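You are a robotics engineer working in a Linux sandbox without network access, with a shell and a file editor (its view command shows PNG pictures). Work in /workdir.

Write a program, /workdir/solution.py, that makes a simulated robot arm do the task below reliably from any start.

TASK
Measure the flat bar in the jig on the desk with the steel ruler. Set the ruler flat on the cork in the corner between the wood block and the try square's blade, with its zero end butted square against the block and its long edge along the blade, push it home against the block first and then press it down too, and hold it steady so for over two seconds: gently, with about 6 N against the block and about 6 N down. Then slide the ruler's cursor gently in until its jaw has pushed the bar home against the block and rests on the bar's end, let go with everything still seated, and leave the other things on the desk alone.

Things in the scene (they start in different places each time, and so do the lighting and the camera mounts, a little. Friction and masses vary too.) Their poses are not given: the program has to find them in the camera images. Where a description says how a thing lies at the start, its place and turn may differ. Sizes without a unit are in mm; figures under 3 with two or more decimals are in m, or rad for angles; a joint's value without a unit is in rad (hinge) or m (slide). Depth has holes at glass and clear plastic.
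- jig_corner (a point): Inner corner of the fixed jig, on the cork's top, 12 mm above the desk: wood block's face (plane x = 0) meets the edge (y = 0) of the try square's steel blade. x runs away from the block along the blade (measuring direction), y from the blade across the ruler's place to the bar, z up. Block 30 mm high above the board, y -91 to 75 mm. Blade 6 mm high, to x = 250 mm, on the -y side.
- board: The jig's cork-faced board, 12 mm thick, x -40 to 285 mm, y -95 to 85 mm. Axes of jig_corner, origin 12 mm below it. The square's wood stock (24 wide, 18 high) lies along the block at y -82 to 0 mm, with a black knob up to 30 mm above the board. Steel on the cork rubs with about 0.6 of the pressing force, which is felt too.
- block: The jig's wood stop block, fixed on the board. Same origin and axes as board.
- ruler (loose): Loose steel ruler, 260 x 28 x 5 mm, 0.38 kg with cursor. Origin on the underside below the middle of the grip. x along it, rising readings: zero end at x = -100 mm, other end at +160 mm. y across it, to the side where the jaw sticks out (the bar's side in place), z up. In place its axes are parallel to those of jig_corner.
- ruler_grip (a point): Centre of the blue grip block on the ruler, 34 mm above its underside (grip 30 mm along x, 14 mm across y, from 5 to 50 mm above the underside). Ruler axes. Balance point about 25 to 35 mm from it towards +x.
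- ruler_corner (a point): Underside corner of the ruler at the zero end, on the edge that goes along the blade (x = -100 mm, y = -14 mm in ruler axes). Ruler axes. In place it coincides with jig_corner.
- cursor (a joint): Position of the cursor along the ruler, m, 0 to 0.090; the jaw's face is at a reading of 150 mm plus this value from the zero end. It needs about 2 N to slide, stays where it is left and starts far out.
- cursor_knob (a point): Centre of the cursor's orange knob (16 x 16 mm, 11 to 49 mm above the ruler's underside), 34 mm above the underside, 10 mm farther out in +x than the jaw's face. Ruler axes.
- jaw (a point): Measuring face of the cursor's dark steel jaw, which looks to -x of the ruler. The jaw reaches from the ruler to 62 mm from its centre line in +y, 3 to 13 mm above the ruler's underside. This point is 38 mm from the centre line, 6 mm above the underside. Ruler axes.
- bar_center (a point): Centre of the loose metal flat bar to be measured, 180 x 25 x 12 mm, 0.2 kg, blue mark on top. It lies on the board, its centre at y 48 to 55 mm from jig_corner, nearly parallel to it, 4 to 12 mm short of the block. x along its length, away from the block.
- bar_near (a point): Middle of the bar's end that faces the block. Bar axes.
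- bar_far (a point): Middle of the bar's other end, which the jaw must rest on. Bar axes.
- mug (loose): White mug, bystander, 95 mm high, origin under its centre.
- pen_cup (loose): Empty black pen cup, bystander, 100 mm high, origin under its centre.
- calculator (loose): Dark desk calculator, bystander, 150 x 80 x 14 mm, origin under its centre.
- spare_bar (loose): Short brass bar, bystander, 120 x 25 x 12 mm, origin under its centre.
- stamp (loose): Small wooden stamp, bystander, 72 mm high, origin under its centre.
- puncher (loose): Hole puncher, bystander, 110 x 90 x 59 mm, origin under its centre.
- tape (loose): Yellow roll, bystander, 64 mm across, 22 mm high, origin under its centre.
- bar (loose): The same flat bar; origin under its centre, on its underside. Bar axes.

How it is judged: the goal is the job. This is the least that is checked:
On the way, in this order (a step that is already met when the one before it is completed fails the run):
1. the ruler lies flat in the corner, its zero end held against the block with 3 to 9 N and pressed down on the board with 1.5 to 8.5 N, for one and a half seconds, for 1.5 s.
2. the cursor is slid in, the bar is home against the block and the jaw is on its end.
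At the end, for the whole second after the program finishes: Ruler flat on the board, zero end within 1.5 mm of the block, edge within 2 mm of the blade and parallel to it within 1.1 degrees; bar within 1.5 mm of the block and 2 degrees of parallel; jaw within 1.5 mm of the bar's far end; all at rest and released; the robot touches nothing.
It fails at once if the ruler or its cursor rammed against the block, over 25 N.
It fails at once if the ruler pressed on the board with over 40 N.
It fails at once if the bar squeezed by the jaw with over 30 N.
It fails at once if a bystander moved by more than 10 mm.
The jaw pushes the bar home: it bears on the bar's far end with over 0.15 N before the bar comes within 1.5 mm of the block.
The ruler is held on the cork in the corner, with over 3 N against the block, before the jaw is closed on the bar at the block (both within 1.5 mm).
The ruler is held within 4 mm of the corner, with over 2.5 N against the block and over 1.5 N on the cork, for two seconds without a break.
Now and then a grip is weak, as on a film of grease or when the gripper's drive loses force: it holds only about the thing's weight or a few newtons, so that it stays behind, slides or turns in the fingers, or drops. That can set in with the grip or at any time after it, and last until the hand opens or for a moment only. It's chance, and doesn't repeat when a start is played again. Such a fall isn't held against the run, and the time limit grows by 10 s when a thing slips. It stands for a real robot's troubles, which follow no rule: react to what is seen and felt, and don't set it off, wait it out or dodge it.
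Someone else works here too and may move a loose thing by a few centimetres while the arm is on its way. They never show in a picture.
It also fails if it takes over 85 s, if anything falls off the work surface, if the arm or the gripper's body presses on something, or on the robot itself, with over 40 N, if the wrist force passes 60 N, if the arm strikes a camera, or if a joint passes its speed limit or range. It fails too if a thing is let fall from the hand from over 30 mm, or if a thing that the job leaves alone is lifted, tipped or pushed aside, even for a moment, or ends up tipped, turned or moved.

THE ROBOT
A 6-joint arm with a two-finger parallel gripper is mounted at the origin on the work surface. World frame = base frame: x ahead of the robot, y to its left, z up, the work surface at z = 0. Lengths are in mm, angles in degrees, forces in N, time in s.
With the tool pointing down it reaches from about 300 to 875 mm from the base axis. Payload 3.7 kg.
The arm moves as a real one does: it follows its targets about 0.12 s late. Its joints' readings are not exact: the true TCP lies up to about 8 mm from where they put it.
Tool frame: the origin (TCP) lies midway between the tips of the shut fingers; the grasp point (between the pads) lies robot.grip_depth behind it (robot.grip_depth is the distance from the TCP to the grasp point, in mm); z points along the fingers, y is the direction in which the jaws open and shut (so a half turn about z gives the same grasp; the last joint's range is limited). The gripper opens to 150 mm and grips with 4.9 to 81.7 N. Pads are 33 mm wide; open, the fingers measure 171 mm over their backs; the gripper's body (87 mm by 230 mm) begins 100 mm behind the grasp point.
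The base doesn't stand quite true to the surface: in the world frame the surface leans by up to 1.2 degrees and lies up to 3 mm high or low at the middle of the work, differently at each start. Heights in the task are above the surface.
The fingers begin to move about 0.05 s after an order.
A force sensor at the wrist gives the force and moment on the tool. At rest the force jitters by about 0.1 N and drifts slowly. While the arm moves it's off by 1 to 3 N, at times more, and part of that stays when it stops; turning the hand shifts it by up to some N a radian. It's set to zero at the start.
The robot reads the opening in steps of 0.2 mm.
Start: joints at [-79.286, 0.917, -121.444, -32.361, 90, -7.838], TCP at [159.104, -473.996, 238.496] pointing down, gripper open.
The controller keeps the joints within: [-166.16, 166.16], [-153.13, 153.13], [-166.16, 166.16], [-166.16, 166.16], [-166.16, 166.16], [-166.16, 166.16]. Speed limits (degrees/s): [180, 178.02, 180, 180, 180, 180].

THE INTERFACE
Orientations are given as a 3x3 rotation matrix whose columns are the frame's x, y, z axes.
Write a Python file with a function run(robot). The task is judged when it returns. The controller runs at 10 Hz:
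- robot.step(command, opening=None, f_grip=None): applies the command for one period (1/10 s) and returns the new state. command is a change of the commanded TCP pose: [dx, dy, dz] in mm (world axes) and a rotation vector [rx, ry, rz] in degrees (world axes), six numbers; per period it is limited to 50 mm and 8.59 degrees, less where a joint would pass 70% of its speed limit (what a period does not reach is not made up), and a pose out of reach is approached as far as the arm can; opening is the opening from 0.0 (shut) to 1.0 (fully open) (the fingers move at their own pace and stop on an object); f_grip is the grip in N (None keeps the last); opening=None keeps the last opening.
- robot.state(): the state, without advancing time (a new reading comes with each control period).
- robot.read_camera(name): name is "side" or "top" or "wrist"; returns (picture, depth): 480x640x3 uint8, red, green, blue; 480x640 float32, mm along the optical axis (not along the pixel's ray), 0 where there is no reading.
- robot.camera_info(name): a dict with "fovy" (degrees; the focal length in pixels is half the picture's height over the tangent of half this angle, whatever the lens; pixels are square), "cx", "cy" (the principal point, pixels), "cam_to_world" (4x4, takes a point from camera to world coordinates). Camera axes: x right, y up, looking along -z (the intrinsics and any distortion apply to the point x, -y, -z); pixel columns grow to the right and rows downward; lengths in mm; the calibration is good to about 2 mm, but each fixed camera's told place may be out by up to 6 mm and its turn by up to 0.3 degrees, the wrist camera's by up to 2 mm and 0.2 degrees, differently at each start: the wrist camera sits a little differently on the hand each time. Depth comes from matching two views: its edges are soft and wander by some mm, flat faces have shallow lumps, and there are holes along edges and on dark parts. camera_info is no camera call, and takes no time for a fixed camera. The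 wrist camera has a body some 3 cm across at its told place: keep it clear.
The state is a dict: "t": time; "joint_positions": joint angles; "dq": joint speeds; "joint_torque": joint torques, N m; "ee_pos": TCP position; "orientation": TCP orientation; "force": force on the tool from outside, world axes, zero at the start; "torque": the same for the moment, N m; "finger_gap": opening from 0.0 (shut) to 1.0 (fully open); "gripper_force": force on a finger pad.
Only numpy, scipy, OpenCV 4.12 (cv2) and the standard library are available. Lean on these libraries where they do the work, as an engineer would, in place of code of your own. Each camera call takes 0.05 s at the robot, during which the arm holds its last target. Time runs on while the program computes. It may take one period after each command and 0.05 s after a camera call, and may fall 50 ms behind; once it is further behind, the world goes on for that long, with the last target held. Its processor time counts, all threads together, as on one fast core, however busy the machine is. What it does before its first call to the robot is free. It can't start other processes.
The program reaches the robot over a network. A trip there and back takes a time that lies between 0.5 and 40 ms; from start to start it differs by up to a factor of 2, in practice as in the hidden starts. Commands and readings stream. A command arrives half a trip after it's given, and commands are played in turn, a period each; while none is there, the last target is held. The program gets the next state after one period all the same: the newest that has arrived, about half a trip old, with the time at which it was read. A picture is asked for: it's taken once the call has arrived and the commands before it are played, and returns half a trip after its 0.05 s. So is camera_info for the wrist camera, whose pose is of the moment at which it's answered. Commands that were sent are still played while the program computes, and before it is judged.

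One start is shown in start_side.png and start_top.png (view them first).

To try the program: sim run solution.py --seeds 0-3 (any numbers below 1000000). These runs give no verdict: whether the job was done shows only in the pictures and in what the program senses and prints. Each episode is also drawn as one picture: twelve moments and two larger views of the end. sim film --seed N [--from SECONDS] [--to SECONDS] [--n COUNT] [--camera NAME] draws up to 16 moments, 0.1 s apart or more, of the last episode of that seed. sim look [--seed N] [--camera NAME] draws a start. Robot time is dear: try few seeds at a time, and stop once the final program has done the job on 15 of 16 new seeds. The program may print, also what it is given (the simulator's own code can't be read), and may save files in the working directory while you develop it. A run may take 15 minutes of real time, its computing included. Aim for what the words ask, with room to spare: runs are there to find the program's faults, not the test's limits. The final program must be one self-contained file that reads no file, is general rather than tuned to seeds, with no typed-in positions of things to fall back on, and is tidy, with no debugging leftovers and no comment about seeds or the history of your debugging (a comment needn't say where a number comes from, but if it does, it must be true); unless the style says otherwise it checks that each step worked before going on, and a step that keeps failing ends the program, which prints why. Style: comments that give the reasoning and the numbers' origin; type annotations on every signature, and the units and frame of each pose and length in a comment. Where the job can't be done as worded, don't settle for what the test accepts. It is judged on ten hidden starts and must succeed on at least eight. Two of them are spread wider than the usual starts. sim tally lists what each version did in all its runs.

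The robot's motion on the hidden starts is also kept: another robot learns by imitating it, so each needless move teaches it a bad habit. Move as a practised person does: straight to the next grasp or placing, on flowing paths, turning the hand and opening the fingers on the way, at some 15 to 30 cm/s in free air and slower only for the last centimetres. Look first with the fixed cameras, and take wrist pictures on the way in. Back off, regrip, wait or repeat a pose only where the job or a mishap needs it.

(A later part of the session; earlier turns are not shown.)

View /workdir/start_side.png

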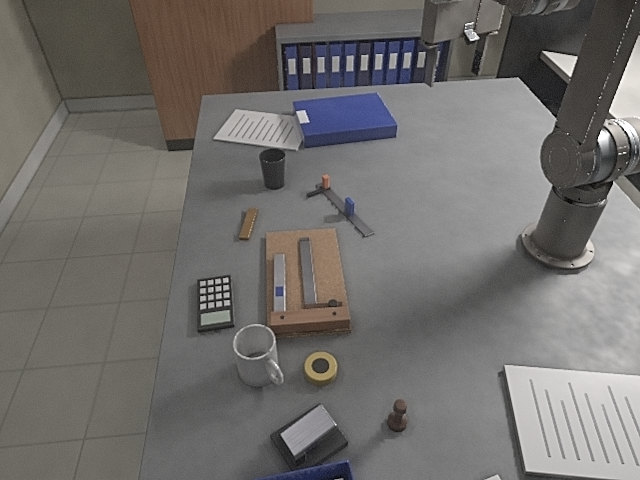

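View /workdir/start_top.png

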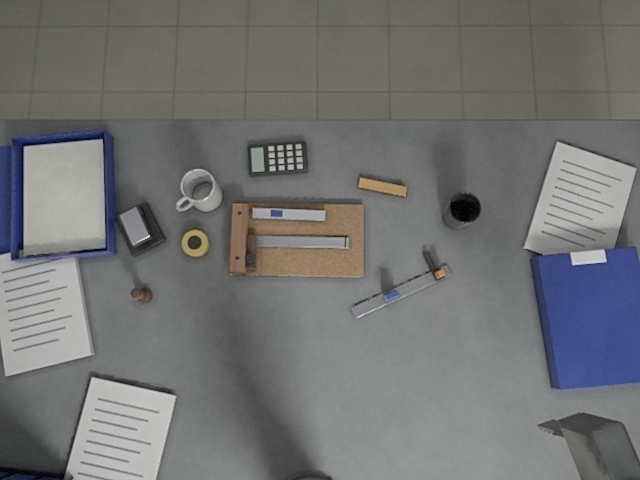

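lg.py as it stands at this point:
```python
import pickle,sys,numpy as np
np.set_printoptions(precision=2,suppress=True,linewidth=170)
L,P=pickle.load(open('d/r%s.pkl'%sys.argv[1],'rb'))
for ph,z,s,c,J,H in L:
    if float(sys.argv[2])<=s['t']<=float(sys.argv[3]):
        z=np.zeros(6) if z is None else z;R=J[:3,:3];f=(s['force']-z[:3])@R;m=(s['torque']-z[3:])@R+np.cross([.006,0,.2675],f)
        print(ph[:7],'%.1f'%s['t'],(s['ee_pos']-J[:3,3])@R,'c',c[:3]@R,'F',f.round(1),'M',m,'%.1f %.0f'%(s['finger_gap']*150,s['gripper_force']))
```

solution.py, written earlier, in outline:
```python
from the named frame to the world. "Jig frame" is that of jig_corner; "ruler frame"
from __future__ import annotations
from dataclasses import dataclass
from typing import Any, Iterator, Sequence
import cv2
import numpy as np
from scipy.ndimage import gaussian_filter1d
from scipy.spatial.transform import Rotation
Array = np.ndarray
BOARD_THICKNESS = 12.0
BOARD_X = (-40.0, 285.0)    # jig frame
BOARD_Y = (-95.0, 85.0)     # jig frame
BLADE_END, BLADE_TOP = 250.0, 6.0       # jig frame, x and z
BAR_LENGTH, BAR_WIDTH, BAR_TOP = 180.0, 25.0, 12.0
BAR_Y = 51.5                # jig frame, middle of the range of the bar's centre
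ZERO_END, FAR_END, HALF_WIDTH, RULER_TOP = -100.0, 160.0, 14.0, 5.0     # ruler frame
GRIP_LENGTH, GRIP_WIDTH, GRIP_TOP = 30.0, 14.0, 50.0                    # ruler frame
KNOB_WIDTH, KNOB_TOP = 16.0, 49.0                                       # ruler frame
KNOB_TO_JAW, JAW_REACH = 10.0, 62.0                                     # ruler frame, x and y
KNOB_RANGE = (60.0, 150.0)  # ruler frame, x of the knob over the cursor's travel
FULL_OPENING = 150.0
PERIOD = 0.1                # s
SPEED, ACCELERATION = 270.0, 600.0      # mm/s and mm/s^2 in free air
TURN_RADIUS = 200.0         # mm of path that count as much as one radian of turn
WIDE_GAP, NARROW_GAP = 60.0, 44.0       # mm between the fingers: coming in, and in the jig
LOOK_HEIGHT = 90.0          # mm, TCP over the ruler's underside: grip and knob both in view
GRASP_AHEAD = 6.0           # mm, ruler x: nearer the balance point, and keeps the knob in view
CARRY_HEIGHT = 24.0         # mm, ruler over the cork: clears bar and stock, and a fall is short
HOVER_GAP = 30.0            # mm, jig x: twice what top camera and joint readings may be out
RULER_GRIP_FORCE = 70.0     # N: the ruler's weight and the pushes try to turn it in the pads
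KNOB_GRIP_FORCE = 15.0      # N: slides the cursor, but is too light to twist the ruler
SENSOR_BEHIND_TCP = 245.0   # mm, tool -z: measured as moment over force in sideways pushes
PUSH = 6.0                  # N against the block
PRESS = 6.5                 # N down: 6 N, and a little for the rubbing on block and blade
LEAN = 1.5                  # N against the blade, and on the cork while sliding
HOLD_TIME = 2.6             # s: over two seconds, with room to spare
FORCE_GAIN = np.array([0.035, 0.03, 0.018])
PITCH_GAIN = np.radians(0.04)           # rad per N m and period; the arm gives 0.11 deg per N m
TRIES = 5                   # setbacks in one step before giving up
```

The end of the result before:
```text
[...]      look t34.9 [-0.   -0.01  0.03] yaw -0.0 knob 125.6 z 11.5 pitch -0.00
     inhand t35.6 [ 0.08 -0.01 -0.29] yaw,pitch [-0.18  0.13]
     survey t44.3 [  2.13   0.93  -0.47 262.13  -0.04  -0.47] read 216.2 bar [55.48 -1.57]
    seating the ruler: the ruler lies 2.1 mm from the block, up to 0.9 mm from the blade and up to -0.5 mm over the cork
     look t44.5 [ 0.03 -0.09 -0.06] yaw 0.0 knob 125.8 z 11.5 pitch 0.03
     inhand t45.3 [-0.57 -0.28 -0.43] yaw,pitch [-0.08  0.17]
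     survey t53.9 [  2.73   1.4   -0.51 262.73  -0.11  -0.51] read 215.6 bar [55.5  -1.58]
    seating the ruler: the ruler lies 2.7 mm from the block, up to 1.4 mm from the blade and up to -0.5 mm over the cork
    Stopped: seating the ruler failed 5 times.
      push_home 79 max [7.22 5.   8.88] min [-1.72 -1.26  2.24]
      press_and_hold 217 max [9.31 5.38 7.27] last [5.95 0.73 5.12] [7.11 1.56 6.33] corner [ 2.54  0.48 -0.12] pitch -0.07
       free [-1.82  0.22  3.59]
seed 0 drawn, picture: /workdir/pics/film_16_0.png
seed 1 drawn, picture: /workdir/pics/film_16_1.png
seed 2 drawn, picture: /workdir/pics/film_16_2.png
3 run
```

```bash
cd /workdir; python3 lg.py 385525 6 14.8; python3 lg.py 387523 2.3 9; cat > v3.py <<'E'
import pickle,sys
from solution import *
rows=[]
for k in sys.argv[1:]:
    L,P=pickle.load(open('d/r%s.pkl'%k,'rb'))
    for i in (-3,-2,-1):
        ph,t,a,(d,j)=P[i];v=View(*a)
        x,y=np.meshgrid(np.arange(-10,290,.2),np.arange(70,-35,-.2));G=to_world(j,np.stack([x,y,x*0+5.5],-1))
        im=np.nan_to_num(v.sample(a[0].astype('f4'),G)).astype('u1')
        for X in (0,180,250,260): im[::6,int((X+10)*5)]=(0,255,0)
        for Y in (0,28): im[int((70-Y)*5),::8]=(0,255,0)
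        rows.append(im)
cv2.imwrite('a.png',np.vstack(rows)[...,::-1])
E
python3 v3.py 387523
```

View /workdir/a.png

```text
carry_r 6.1 [142.25  15.6   45.82] c [-2.8  0.   0. ] F [-0.6  3.2 -3.7] M [-0.75  0.09  0.02] 13.7 70
lower_i 6.2 [137.61  15.81  45.55] c [0. 0. 0.] F [-0.   2.5 -3.5] M [-0.59  0.2   0.02] 13.7 70
lower_i 6.3 [136.69  15.86  45.32] c [0. 0. 0.] F [ 0.6  2.7 -3.8] M [-0.64  0.3   0.03] 13.7 70
lower_i 6.4 [129.94  14.55  44.5 ] c [-2.28  0.45 -1.24] F [ 0.8  2.6 -3.8] M [-0.6   0.3   0.03] 13.7 70
lower_i 6.5 [128.48  14.63  43.4 ] c [-6.38  1.17 -3.75] F [ 1.9  2.2 -3.5] M [-0.55  0.53  0.01] 13.7 70
lower_i 6.6 [123.62  15.87  40.92] c [-3.89  0.4  -3.48] F [ 0.8  3.4 -3.2] M [-0.8   0.33  0.02] 13.7 70
lower_i 6.7 [118.66  16.37  37.1 ] c [-2.43  0.05 -2.94] F [ 0.4  3.  -3.5] M [-0.69  0.27  0.01] 13.7 70
lower_i 6.8 [115.5   16.28  33.65] c [-2.34 -0.   -3.02] F [ 0.6  3.1 -3.4] M [-0.78  0.31  0.02] 13.7 70
lower_i 6.9 [113.07  16.4   30.83] c [-2.34 -0.   -3.02] F [ 0.4  2.8 -3.4] M [-0.65  0.23  0.  ] 13.7 70
lower_i 7.0 [110.79  16.54  28.06] c [-1.53 -0.   -1.96] F [ 0.7  3.  -3.5] M [-0.71  0.32  0.01] 13.7 70
touch_d 7.1 [109.07  16.47  25.72] c [-0.   0.  -0.3] F [ 0.1  2.8 -3.1] M [-0.65  0.19  0.02] 13.7 70
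touch_d 7.2 [108.47  16.45  24.76] c [-0.   0.  -0.3] F [ 0.2  3.  -4. ] M [-0.71  0.18  0.02] 13.7 70
touch_d 7.3 [108.38  16.74  24.76] c [-0.   0.  -0.3] F [ 0.7  3.2 -3.7] M [-0.78  0.3   0.03] 13.7 70
touch_d 7.4 [108.34  16.91  24.66] c [-0.   0.  -0.3] F [ 0.5  2.6 -3.8] M [-0.6   0.24  0.03] 13.7 70
touch_d 7.5 [108.33  16.96  24.36] c [-0.   0.  -0.3] F [-0.1  3.  -3.6] M [-0.7   0.1   0.01] 13.7 70
touch_d 7.6 [108.32  17.    24.02] c [-0.   0.  -0.3] F [ 0.4  3.  -3.7] M [-0.7   0.23  0.02] 13.7 70
touch_d 7.7 [108.31  17.06  23.71] c [ 0.  -0.  -0.2] F [ 0.  -0.1  0. ] M [0.02 0.01 0.01] 13.7 70
touch_d 7.8 [108.31  17.09  23.45] c [ 0.  -0.  -0.2] F [0.  0.1 0. ] M [-0.02  0.02  0.01] 13.7 70
touch_d 7.9 [108.29  17.14  23.27] c [ 0.  -0.  -0.2] F [-0.2 -0.1  0.1] M [ 0.03 -0.04  0.01] 13.7 70
touch_d 8.0 [108.32  17.05  23.03] c [ 0.  -0.  -0.2] F [-0.  -0.3 -0.1] M [ 0.07  0.01 -0.  ] 13.7 70
touch_d 8.1 [108.34  16.87  22.74] c [ 0.  -0.  -0.2] F [ 0.1 -0.1  0.3] M [0.03 0.05 0.02] 13.7 70
touch_d 8.2 [108.36  16.79  22.49] c [ 0.  -0.  -0.2] F [ 0.  -0.1  0.3] M [0.03 0.01 0.01] 13.7 70
touch_d 8.3 [108.38  16.77  22.28] c [ 0.  -0.  -0.2] F [ 0.1 -0.2  0.5] M [0.06 0.03 0.01] 13.7 70
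touch_d 8.4 [108.34  16.73  22.07] c [ 0.  -0.  -0.2] F [ 0.2 -0.4  0.1] M [0.11 0.04 0.  ] 13.7 70
touch_d 8.5 [108.3   16.69  21.86] c [ 0.  -0.  -0.2] F [0.1 0.1 0.1] M [-0.03  0.01  0.02] 13.7 70
touch_d 8.6 [108.29  16.71  21.68] c [ 0.  -0.  -0.2] F [ 0.4 -0.2  0.4] M [ 0.06  0.06 -0.01] 13.7 70
touch_d 8.7 [108.28  16.77  21.54] c [ 0.  -0.  -0.2] F [ 0.3 -0.7  2.2] M [ 0.04 -0.05 -0.03] 13.7 70
push_ho 8.8 [108.25  16.94  21.53] c [-0.35 -0.25  0.01] F [ 0.4 -0.9  3.5] M [ 0.03 -0.09 -0.02] 13.7 70
push_ho 8.9 [108.09  16.93  21.53] c [-0.35 -0.25  0.04] F [1.1 0.5 2.7] M [-0.03 -0.05  0.  ] 13.7 70
push_ho 9.0 [108.05  16.84  21.53] c [-0.35 -0.25  0.02] F [2.6 1.1 3.7] M [0.01 0.04 0.01] 13.7 70
push_ho 9.1 [108.03  16.74  21.54] c [-0.35 -0.25  0.04] F [4.3 1.6 5.2] M [-0.01  0.11 -0.  ] 13.7 70
push_ho 9.2 [108.01  16.64  21.54] c [-0.11 -0.25  0.07] F [6.2 1.9 6. ] M [ 0.    0.29 -0.03] 13.7 70
push_ho 9.3 [108.    16.55  21.54] c [-0.05 -0.25  0.08] F [6.6 2.6 6.6] M [-0.06  0.27 -0.05] 13.7 70
push_ho 9.4 [108.    16.44  21.54] c [-0.04 -0.25  0.09] F [6.8 2.6 7.7] M [-0.    0.3  -0.06] 13.7 70
push_ho 9.5 [108.01  16.31  21.55] c [-0.05 -0.25  0.11] F [6.6 3.  7.1] M [-0.07  0.3  -0.07] 13.7 70
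push_ho 9.6 [108.01  15.96  21.55] c [-0.05 -0.25  0.1 ] F [6.5 3.3 7. ] M [-0.18  0.34 -0.07] 13.7 70
push_ho 9.7 [108.01  15.58  21.54] c [-0.05 -0.25  0.1 ] F [6.3 2.3 6.5] M [ 0.06  0.36 -0.09] 13.7 70
push_ho 9.8 [108.    15.21  21.54] c [-0.05 -0.25  0.09] F [6.5 2.7 6.3] M [-0.06  0.36 -0.07] 13.7 70
push_ho 9.9 [108.    14.86  21.54] c [-0.04 -0.25  0.09] F [6.3 2.5 5.5] M [-0.03  0.25 -0.07] 13.7 70
push_ho 10.0 [107.99  14.5   21.54] c [-0.05 -0.25  0.07] F [6.5 2.2 5.4] M [ 0.04  0.31 -0.09] 13.7 70
push_ho 10.1 [107.98  14.23  21.56] c [-0.04 -0.25  0.07] F [6.1 3.2 3.7] M [0.04 0.25 0.08] 13.7 70
push_ho 10.2 [107.96  13.97  21.56] c [-0.03 -0.25  0.04] F [6.2 3.9 2.9] M [0.04 0.29 0.22] 13.7 70
press_a 10.3 [107.95  13.76  21.57] c [ 0.01  0.07 -0.07] F [6.2 4.8 1.7] M [-0.02  0.3   0.36] 13.7 70
press_a 10.4 [107.94  13.73  21.58] c [ 0.01  0.1  -0.09] F [6.2 4.7 1.6] M [0.01 0.24 0.37] 13.7 70
press_a 10.5 [107.95  13.74  21.59] c [ 0.01  0.1  -0.09] F [6.5 4.5 1.3] M [-0.03  0.27  0.35] 13.7 70
press_a 10.6 [107.94  13.74  21.6 ] c [ 0.02  0.09 -0.09] F [7.1 3.9 1.2] M [0.04 0.35 0.35] 13.7 70
press_a 10.7 [107.93  13.75  21.61] c [ 0.04  0.07 -0.1 ] F [7.3 3.7 1.3] M [-0.03  0.3   0.33] 13.7 70
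press_a 10.8 [107.92  13.75  21.63] c [ 0.05  0.07 -0.09] F [7.4 3.4 1.1] M [-0.03  0.25  0.31] 13.7 70
press_a 10.9 [107.91  13.75  21.65] c [ 0.05  0.06 -0.1 ] F [7.7 3.2 1.1] M [-0.03  0.26  0.32] 13.7 70
press_a 11.0 [107.91  13.77  21.62] c [ 0.06  0.05 -0.1 ] F [8.2 2.1 2.8] M [0.04 0.26 0.27] 13.7 70
press_a 11.1 [107.92  13.77  21.56] c [ 0.08  0.02 -0.07] F [9.2 1.4 4. ] M [0.04 0.41 0.25] 13.7 70
press_a 11.2 [107.92  13.79  21.55] c [ 0.12 -0.   -0.05] F [8.7 1.  4.8] M [-0.05  0.29  0.25] 13.7 70
press_a 11.3 [107.93  13.79  21.54] c [ 0.1  -0.02 -0.03] F [8.2 0.7 5.1] M [-0.02  0.22  0.24] 13.7 70
press_a 11.4 [107.92  13.79  21.54] c [ 0.08 -0.02 -0.03] F [8.1 0.8 5.2] M [-0.04  0.24  0.23] 13.7 70
press_a 11.5 [107.92  13.79  21.53] c [ 0.08 -0.02 -0.02] F [7.6 0.9 5.1] M [-0.03  0.18  0.21] 13.7 70
press_a 11.6 [107.92  13.79  21.53] c [ 0.06 -0.02 -0.03] F [7.5 0.8 5.4] M [0.02 0.18 0.22] 13.7 70
press_a 11.7 [107.92  13.79  21.53] c [ 0.05 -0.02 -0.02] F [7.  1.  5.2] M [-0.03  0.1   0.22] 13.7 70
press_a 11.8 [107.92  13.8   21.54] c [ 0.04 -0.01 -0.02] F [7.  1.  5.2] M [-0.01  0.13  0.23] 13.7 70
press_a 11.9 [107.92  13.78  21.52] c [ 0.04 -0.02 -0.02] F [6.3 1.  5.4] M [-0.03 -0.03  0.21] 13.7 70
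press_a 12.0 [107.91  13.79  21.53] c [ 0.01 -0.02 -0.02] F [6.5 1.  5.6] M [-0.03  0.04  0.21] 13.7 70
press_a 12.1 [107.92  13.79  21.53] c [ 0.02 -0.01 -0.02] F [6.4 1.  5.5] M [-0.05  0.02  0.21] 13.7 70
press_a 12.2 [107.92  13.79  21.53] c [ 0.02 -0.02 -0.02] F [6.4 1.  5.6] M [-0.05  0.01  0.21] 13.7 70
press_a 12.3 [107.91  13.79  21.53] c [ 0.01 -0.02 -0.02] F [6.4 1.1 5.7] M [-0.1   0.02  0.2 ] 13.7 70
press_a 12.4 [107.92  13.79  21.52] c [ 0.02 -0.01 -0.01] F [6.1 0.7 6. ] M [-0.01 -0.07  0.2 ] 13.7 70
press_a 12.5 [107.92  13.79  21.52] c [ 0.   -0.02 -0.01] F [6.4 1.  5.9] M [-0.08  0.03  0.2 ] 13.7 70
press_a 12.6 [107.92  13.79  21.53] c [ 0.01 -0.02 -0.01] F [6.2 1.1 6.2] M [-0.08  0.    0.2 ] 13.7 70
press_a 12.7 [107.91  13.79  21.53] c [ 0.01 -0.01 -0.01] F [6.3 1.2 6.1] M [-0.09  0.01  0.21] 13.7 70
press_a 12.8 [107.92  13.78  21.53] c [ 0.01 -0.01 -0.01] F [6.2 1.2 6.1] M [-0.08 -0.01  0.21] 13.7 70
press_a 12.9 [107.92  13.78  21.53] c [ 0.01 -0.01 -0.01] F [6.2 1.2 5.9] M [-0.04 -0.01  0.2 ] 13.7 70
press_a 13.0 [107.92  13.79  21.53] c [ 0.01 -0.01 -0.01] F [6.  1.1 6.2] M [-0.05 -0.05  0.19] 13.7 70
press_a 13.1 [107.92  13.79  21.53] c [ 0.   -0.01 -0.01] F [6.1 1.3 6.1] M [-0.1  -0.04  0.2 ] 13.7 70
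press_a 13.2 [107.91  13.78  21.53] c [ 0.   -0.01 -0.01] F [6.1 1.2 6.1] M [-0.08 -0.    0.19] 13.7 70
press_a 13.3 [107.91  13.78  21.53] c [ 0.01 -0.01 -0.01] F [6.  1.1 6.1] M [-0.02 -0.06  0.21] 13.7 70
press_a 13.4 [107.92  13.79  21.53] c [-0.   -0.01 -0.01] F [6.1 1.  6. ] M [-0.02 -0.02  0.21] 13.7 70
press_a 13.5 [107.92  13.78  21.53] c [ 0.   -0.01 -0.01] F [6.3 1.1 6.2] M [-0.02  0.04  0.2 ] 13.7 70
press_a 13.6 [107.91  13.78  21.53] c [ 0.01 -0.01 -0.01] F [6.2 1.4 5.9] M [-0.1   0.02  0.19] 13.7 70
press_a 13.7 [107.91  13.78  21.53] c [ 0.01 -0.   -0.01] F [6.1 1.5 6.1] M [-0.11 -0.02  0.2 ] 13.7 70
press_a 13.8 [107.92  13.78  21.53] c [ 0.   -0.   -0.01] F [6.1 1.3 6.1] M [-0.06 -0.01  0.21] 13.7 70
press_a 13.9 [107.91  13.78  21.53] c [ 0.   -0.01 -0.01] F [6.1 1.1 6.3] M [-0.05 -0.02  0.19] 13.7 70
press_a 14.0 [107.92  13.78  21.53] c [ 0.   -0.01 -0.  ] F [5.9 1.1 6.4] M [-0.05 -0.05  0.21] 13.7 70
press_a 14.1 [107.91  13.78  21.53] c [-0.   -0.01 -0.  ] F [6.1 1.4 6. ] M [-0.08 -0.02  0.21] 13.7 70
press_a 14.2 [107.92  13.77  21.52] c [ 0.   -0.   -0.01] F [5.9 1.4 6.4] M [-0.08 -0.06  0.21] 13.7 70
seat_ru 14.3 [107.44  13.63  21.5 ] c [0. 0. 0.] F [ 0.3 -0.2  4.1] M [ 0.05 -0.13  0.01] 15.0 0
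seat_ru 14.4 [106.48  13.09  21.23] c [0. 0. 0.] F [ 0.1 -0.1  3.6] M [ 0.01 -0.1  -0.01] 28.7 0
seat_ru 14.5 [106.51  13.    21.1 ] c [0. 0. 0.] F [0.4 0.  3.8] M [-0.01 -0.04 -0.01] 41.5 0
seat_ru 14.6 [106.51  12.99  21.07] c [0. 0. 0.] F [ 0.5 -0.   3.6] M [ 0.01 -0.01  0.  ] 43.7 0
pick_ru 2.3 [ 477.49 -187.85   79.04] c [0. 0. 0.] F [-0.1 -0.3  0.1] M [ 0.1  -0.02 -0.01] 59.9 0
pick_ru 2.5 [ 478.58 -187.4    68.02] c [ 0.7   0.17 -2.21] F [-0.5 -0.9 -0. ] M [ 0.26 -0.12 -0.02] 59.7 0
pick_ru 2.6 [ 479.16 -187.07   67.29] c [ 2.1   0.51 -6.61] F [-0.5 -0.8  0.9] M [ 0.23 -0.13 -0.02] 48.6 0
pick_ru 2.7 [ 480.54 -186.73   62.81] c [  3.5    0.85 -11.02] F [ 1.  -1.   1.2] M [ 0.27  0.28 -0.01] 44.5 0
pick_ru 2.8 [ 482.89 -186.5    53.33] c [  4.27   1.04 -13.46] F [ 0.  -1.2  1.4] M [ 0.35  0.02 -0.01] 44.1 0
pick_ru 2.9 [ 486.44 -185.89   40.56] c [ 3.03  0.74 -9.54] F [ 0.6 -1.2 -0.2] M [ 0.36  0.15 -0.02] 44.1 0
pick_ru 3.0 [ 489.39 -185.47   28.22] c [ 2.14  0.52 -6.73] F [-0.2 -1.7 -0.7] M [ 0.45 -0.06 -0.03] 44.1 0
pick_ru 3.1 [ 492.13 -184.84   19.91] c [ 1.93  0.47 -6.09] F [ 0.8 -0.7 -0.6] M [ 0.19  0.22 -0.02] 44.1 0
pick_ru 3.2 [ 494.76 -184.01   14.36] c [ 0.7   0.17 -2.21] F [ 0.7  0.1 -1.5] M [-0.01  0.19 -0.01] 44.1 0
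pick_ru 3.3 [ 496.1  -183.69   10.49] c [0. 0. 0.] F [-0.3 -0.8 -0.6] M [ 0.24 -0.08 -0.  ] 43.9 0
pick_ru 3.4 [ 496.6  -183.53    9.45] c [0. 0. 0.] F [ 0.3 -0.7  0.1] M [0.18 0.1  0.01] 31.7 0
pick_ru 3.5 [ 496.97 -183.58    9.64] c [0. 0. 0.] F [ 0.6 -1.7 -0.5] M [ 0.39  0.08 -0.02] 14.8 0
pick_ru 3.6 [ 496.92 -183.51    9.64] c [0. 0. 0.] F [-0.3 -1.  -1.4] M [ 0.23 -0.05 -0.02] 13.7 70
pick_ru 3.7 [ 496.92 -183.51    9.64] c [0. 0. 0.] F [-0.3 -0.8 -1.7] M [ 0.16 -0.04 -0.01] 13.7 70
carry_r 3.8 [ 496.93 -183.51    9.65] c [ 0.   -0.    3.06] F [-0.3 -1.2 -1.6] M [ 0.25 -0.02 -0.03] 13.7 70
carry_r 3.9 [ 496.44 -183.78   10.01] c [-0.    0.    8.62] F [ 0.1 -1.3 -4. ] M [ 0.39  0.04 -0.  ] 13.7 70
carry_r 4.0 [ 495.49 -184.27   14.68] c [ 0.    0.   14.48] F [-0.8 -1.2 -6. ] M [ 0.36 -0.06 -0.02] 13.7 70
carry_r 4.1 [ 496.   -184.14   26.69] c [-0.01  0.   16.01] F [ 0.  -0.2 -4.6] M [ 0.1   0.14 -0.01] 13.7 70
put_dow 4.3 [ 497.44 -182.78   51.71] c [0. 0. 0.] F [-4.2  0.5 -2.9] M [ 0.14  0.28 -0.01] 13.7 70
put_dow 4.4 [ 497.13 -183.38   52.29] c [0. 0. 0.] F [-1.9 -0.5 -3.3] M [0.32 0.11 0.04] 13.7 70
put_dow 4.5 [ 497.06 -183.64   51.98] c [0. 0. 0.] F [-1.7 -0.2 -3.1] M [0.23 0.08 0.02] 13.7 70
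put_dow 4.6 [ 497.03 -183.72   51.63] c [ 0.   0.  -2.5] F [-1.  -0.2 -3.3] M [ 0.16  0.18 -0.  ] 13.7 70
put_dow 4.7 [ 497.04 -183.79   50.31] c [ 0.   0.  -2.5] F [-1.1 -0.7 -3.6] M [ 0.26  0.26 -0.03] 13.7 70
put_dow 4.8 [ 497.15 -183.37   48.05] c [ 0.   0.  -2.5] F [-2.2 -0.2 -2.8] M [ 0.2   0.07 -0.01] 13.7 70
put_dow 4.9 [ 497.09 -183.35   45.4 ] c [ 0.   0.  -2.5] F [-1.  -0.7 -3.2] M [ 0.27  0.13 -0.01] 13.7 70
put_dow 5.0 [ 497.05 -183.35   42.89] c [ 0.   0.  -2.5] F [-0.1 -1.2 -3.1] M [ 0.37  0.25 -0.01] 13.7 70
put_dow 5.1 [ 497.02 -183.34   40.44] c [ 0.   0.  -2.5] F [-0.7 -0.7 -3.9] M [ 0.23  0.03 -0.01] 13.7 70
put_dow 5.2 [ 497.   -183.33   37.98] c [ 0.   0.  -2.5] F [-0.2 -0.9 -3.5] M [ 0.28  0.11 -0.02] 13.7 70
put_dow 5.3 [ 496.95 -183.32   35.48] c [ 0.   0.  -2.5] F [ 0.4 -1.  -3.5] M [ 0.29  0.25 -0.03] 13.7 70
put_dow 5.4 [ 496.9  -183.32   32.96] c [ 0.   0.  -2.5] F [ 0.5 -1.2 -4. ] M [ 0.33  0.27 -0.02] 13.7 70
put_dow 5.5 [ 496.85 -183.32   30.44] c [ 0.   0.  -2.5] F [ 0.5 -1.  -3.6] M [ 0.29  0.28 -0.02] 13.7 70
put_dow 5.6 [ 496.82 -183.29   27.93] c [ 0.   0.  -2.5] F [-0.3 -0.8 -3.9] M [ 0.26  0.04 -0.01] 13.7 70
put_dow 5.7 [ 496.78 -183.27   25.42] c [ 0.   0.  -2.5] F [ 0.2 -1.1 -4. ] M [ 0.3   0.18 -0.  ] 13.7 70
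put_dow 5.8 [ 496.74 -183.21   22.92] c [ 0.   0.  -2.5] F [ 0.1 -0.7 -3.7] M [ 0.22  0.16 -0.  ] 13.7 70
put_dow 5.9 [ 496.71 -183.18   20.41] c [ 0.   0.  -2.5] F [-0.2 -1.1 -3.7] M [ 0.32  0.06 -0.02] 13.7 70
put_dow 6.0 [ 496.71 -183.17   17.92] c [ 0.   0.  -2.5] F [ 0.5 -1.8 -3.3] M [ 0.53  0.26 -0.03] 13.7 70
put_dow 6.1 [ 496.78 -183.27   15.41] c [ 0.   0.  -2.5] F [-0.2 -0.9 -3.3] M [ 0.28  0.07 -0.  ] 13.7 70
put_dow 6.2 [ 496.81 -183.36   12.92] c [ 0.   -0.   -0.79] F [-0.4 -0.9 -3.5] M [ 0.28  0.02 -0.02] 13.7 70
put_dow 6.3 [ 496.73 -183.45   11.17] c [0. 0. 0.] F [ 0.2 -1.3 -3.1] M [ 0.25  0.04 -0.02] 13.9 8
put_dow 6.4 [ 496.99 -183.29   11.05] c [0. 0. 0.] F [-0.4 -1.  -0.3] M [ 0.29 -0.08 -0.02] 14.1 0
put_dow 6.5 [ 497.17 -183.19   11.22] c [0. 0. 0.] F [ 0.  -1.  -0.1] M [ 0.26  0.01 -0.02] 26.3 0
put_dow 6.6 [ 497.18 -183.19   11.21] c [0. 0. 0.] F [-0.1 -0.7 -0.1] M [ 0.19 -0.03 -0.02] 40.7 0
pick_ru 6.7 [ 497.17 -183.19   11.21] c [0. 0. 0.] F [ 0.1 -0.9 -0. ] M [ 0.27  0.05 -0.02] 43.7 0
pick_ru 6.9 [ 497.19 -183.18   11.44] c [ 0.13  1.42 -0.73] F [ 0.2 -1.   0.1] M [ 0.29  0.04 -0.01] 44.1 0
pick_ru 7.0 [ 497.28 -183.09   11.01] c [ 0.13  1.42 -0.73] F [ 0. -1. -0.] M [ 0.26 -0.   -0.  ] 44.1 0
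pick_ru 7.1 [ 497.52 -182.09   10.15] c [0. 0. 0.] F [ 0.2 -0.8 -0.1] M [ 0.23  0.03 -0.  ] 43.9 0
pick_ru 7.2 [ 497.48 -181.15    9.62] c [0. 0. 0.] F [-0.1 -1.2 -0. ] M [ 0.36 -0.02 -0.03] 31.7 0
pick_ru 7.3 [ 497.35 -181.03    9.5 ] c [0. 0. 0.] F [ 1.4 -1.5 -0.2] M [ 0.34  0.27 -0.02] 14.8 0
pick_ru 7.4 [ 497.23 -180.85    9.5 ] c [0. 0. 0.] F [ 0.7 -1.6 -0.3] M [ 0.29  0.07 -0.02] 13.7 70
pick_ru 7.5 [ 497.2  -180.81    9.5 ] c [0. 0. 0.] F [ 0.6 -1.5 -0.4] M [ 0.26  0.06 -0.03] 13.7 70
carry_r 7.6 [ 497.15 -180.75    9.49] c [-0.   -0.    3.06] F [ 0.8 -1.8  0.8] M [ 0.33  0.04 -0.05] 13.7 70
carry_r 7.7 [ 496.41 -181.05    9.75] c [-0.   -0.    8.59] F [ 1.1 -1.1 -3.2] M [ 0.33  0.13 -0.  ] 13.7 70
carry_r 7.8 [ 495.15 -181.62   14.19] c [ 0.   -0.   14.43] F [ 0.5 -2.  -4.1] M [ 0.58  0.32 -0.03] 13.7 70
carry_r 7.9 [ 495.63 -181.36   26.21] c [-0.    0.   15.92] F [-0.3 -0.9 -4.9] M [ 0.26  0.06 -0.02] 13.7 70
carry_r 8.1 [ 497.75 -179.61   52.31] c [-1.93  1.5  10.07] F [-0.5 -0.3 -2.5] M [0.25 0.13 0.  ] 13.7 70
carry_r 8.2 [ 495.31 -180.02   55.99] c [-5.43  4.23  5.17] F [-0.7 -1.3 -5.3] M [ 0.29 -0.02 -0.02] 13.7 70
carry_r 8.3 [ 492.12 -177.05   62.96] c [-9.87  7.69  0.88] F [-0.5 -2.6 -2.9] M [ 0.6  -0.03 -0.03] 13.7 70
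carry_r 8.4 [ 486.   -170.22   68.05] c [-14.48  11.28  -0.  ] F [ 1.8 -1.3 -2.1] M [ 0.32  0.43 -0.02] 13.7 70
carry_r 8.5 [ 472.65 -161.31   67.66] c [-18.96  14.76  -0.  ] F [ 0.4 -0.6 -5.1] M [ 0.08  0.16 -0.03] 13.7 70
carry_r 8.6 [ 455.32 -148.67   66.81] c [-20.74  16.15  -0.  ] F [-0.7 -1.4 -4.8] M [ 0.35 -0.1   0.  ] 13.7 70
carry_r 8.7 [ 435.61 -133.4    66.7 ] c [-20.74  16.15  -0.  ] F [ 0.6 -1.1 -5.2] M [ 0.32  0.27 -0.03] 13.7 70
carry_r 8.8 [ 414.89 -117.26   66.77] c [-20.74  16.15  -0.  ] F [ 0.9  0.4 -4.4] M [-0.04  0.37 -0.  ] 13.7 70
carry_r 8.9 [ 394.08 -101.1    66.8 ] c [-20.75  16.15  -0.  ] F [ 1.3 -1.8 -5.2] M [ 0.54  0.49 -0.02] 13.7 70
carry_r 9.0 [373.33 -84.99  66.83] c [-20.75  16.15  -0.  ] F [ 0.9 -1.  -4.1] M [ 0.31  0.4  -0.01] 13.7 70
```

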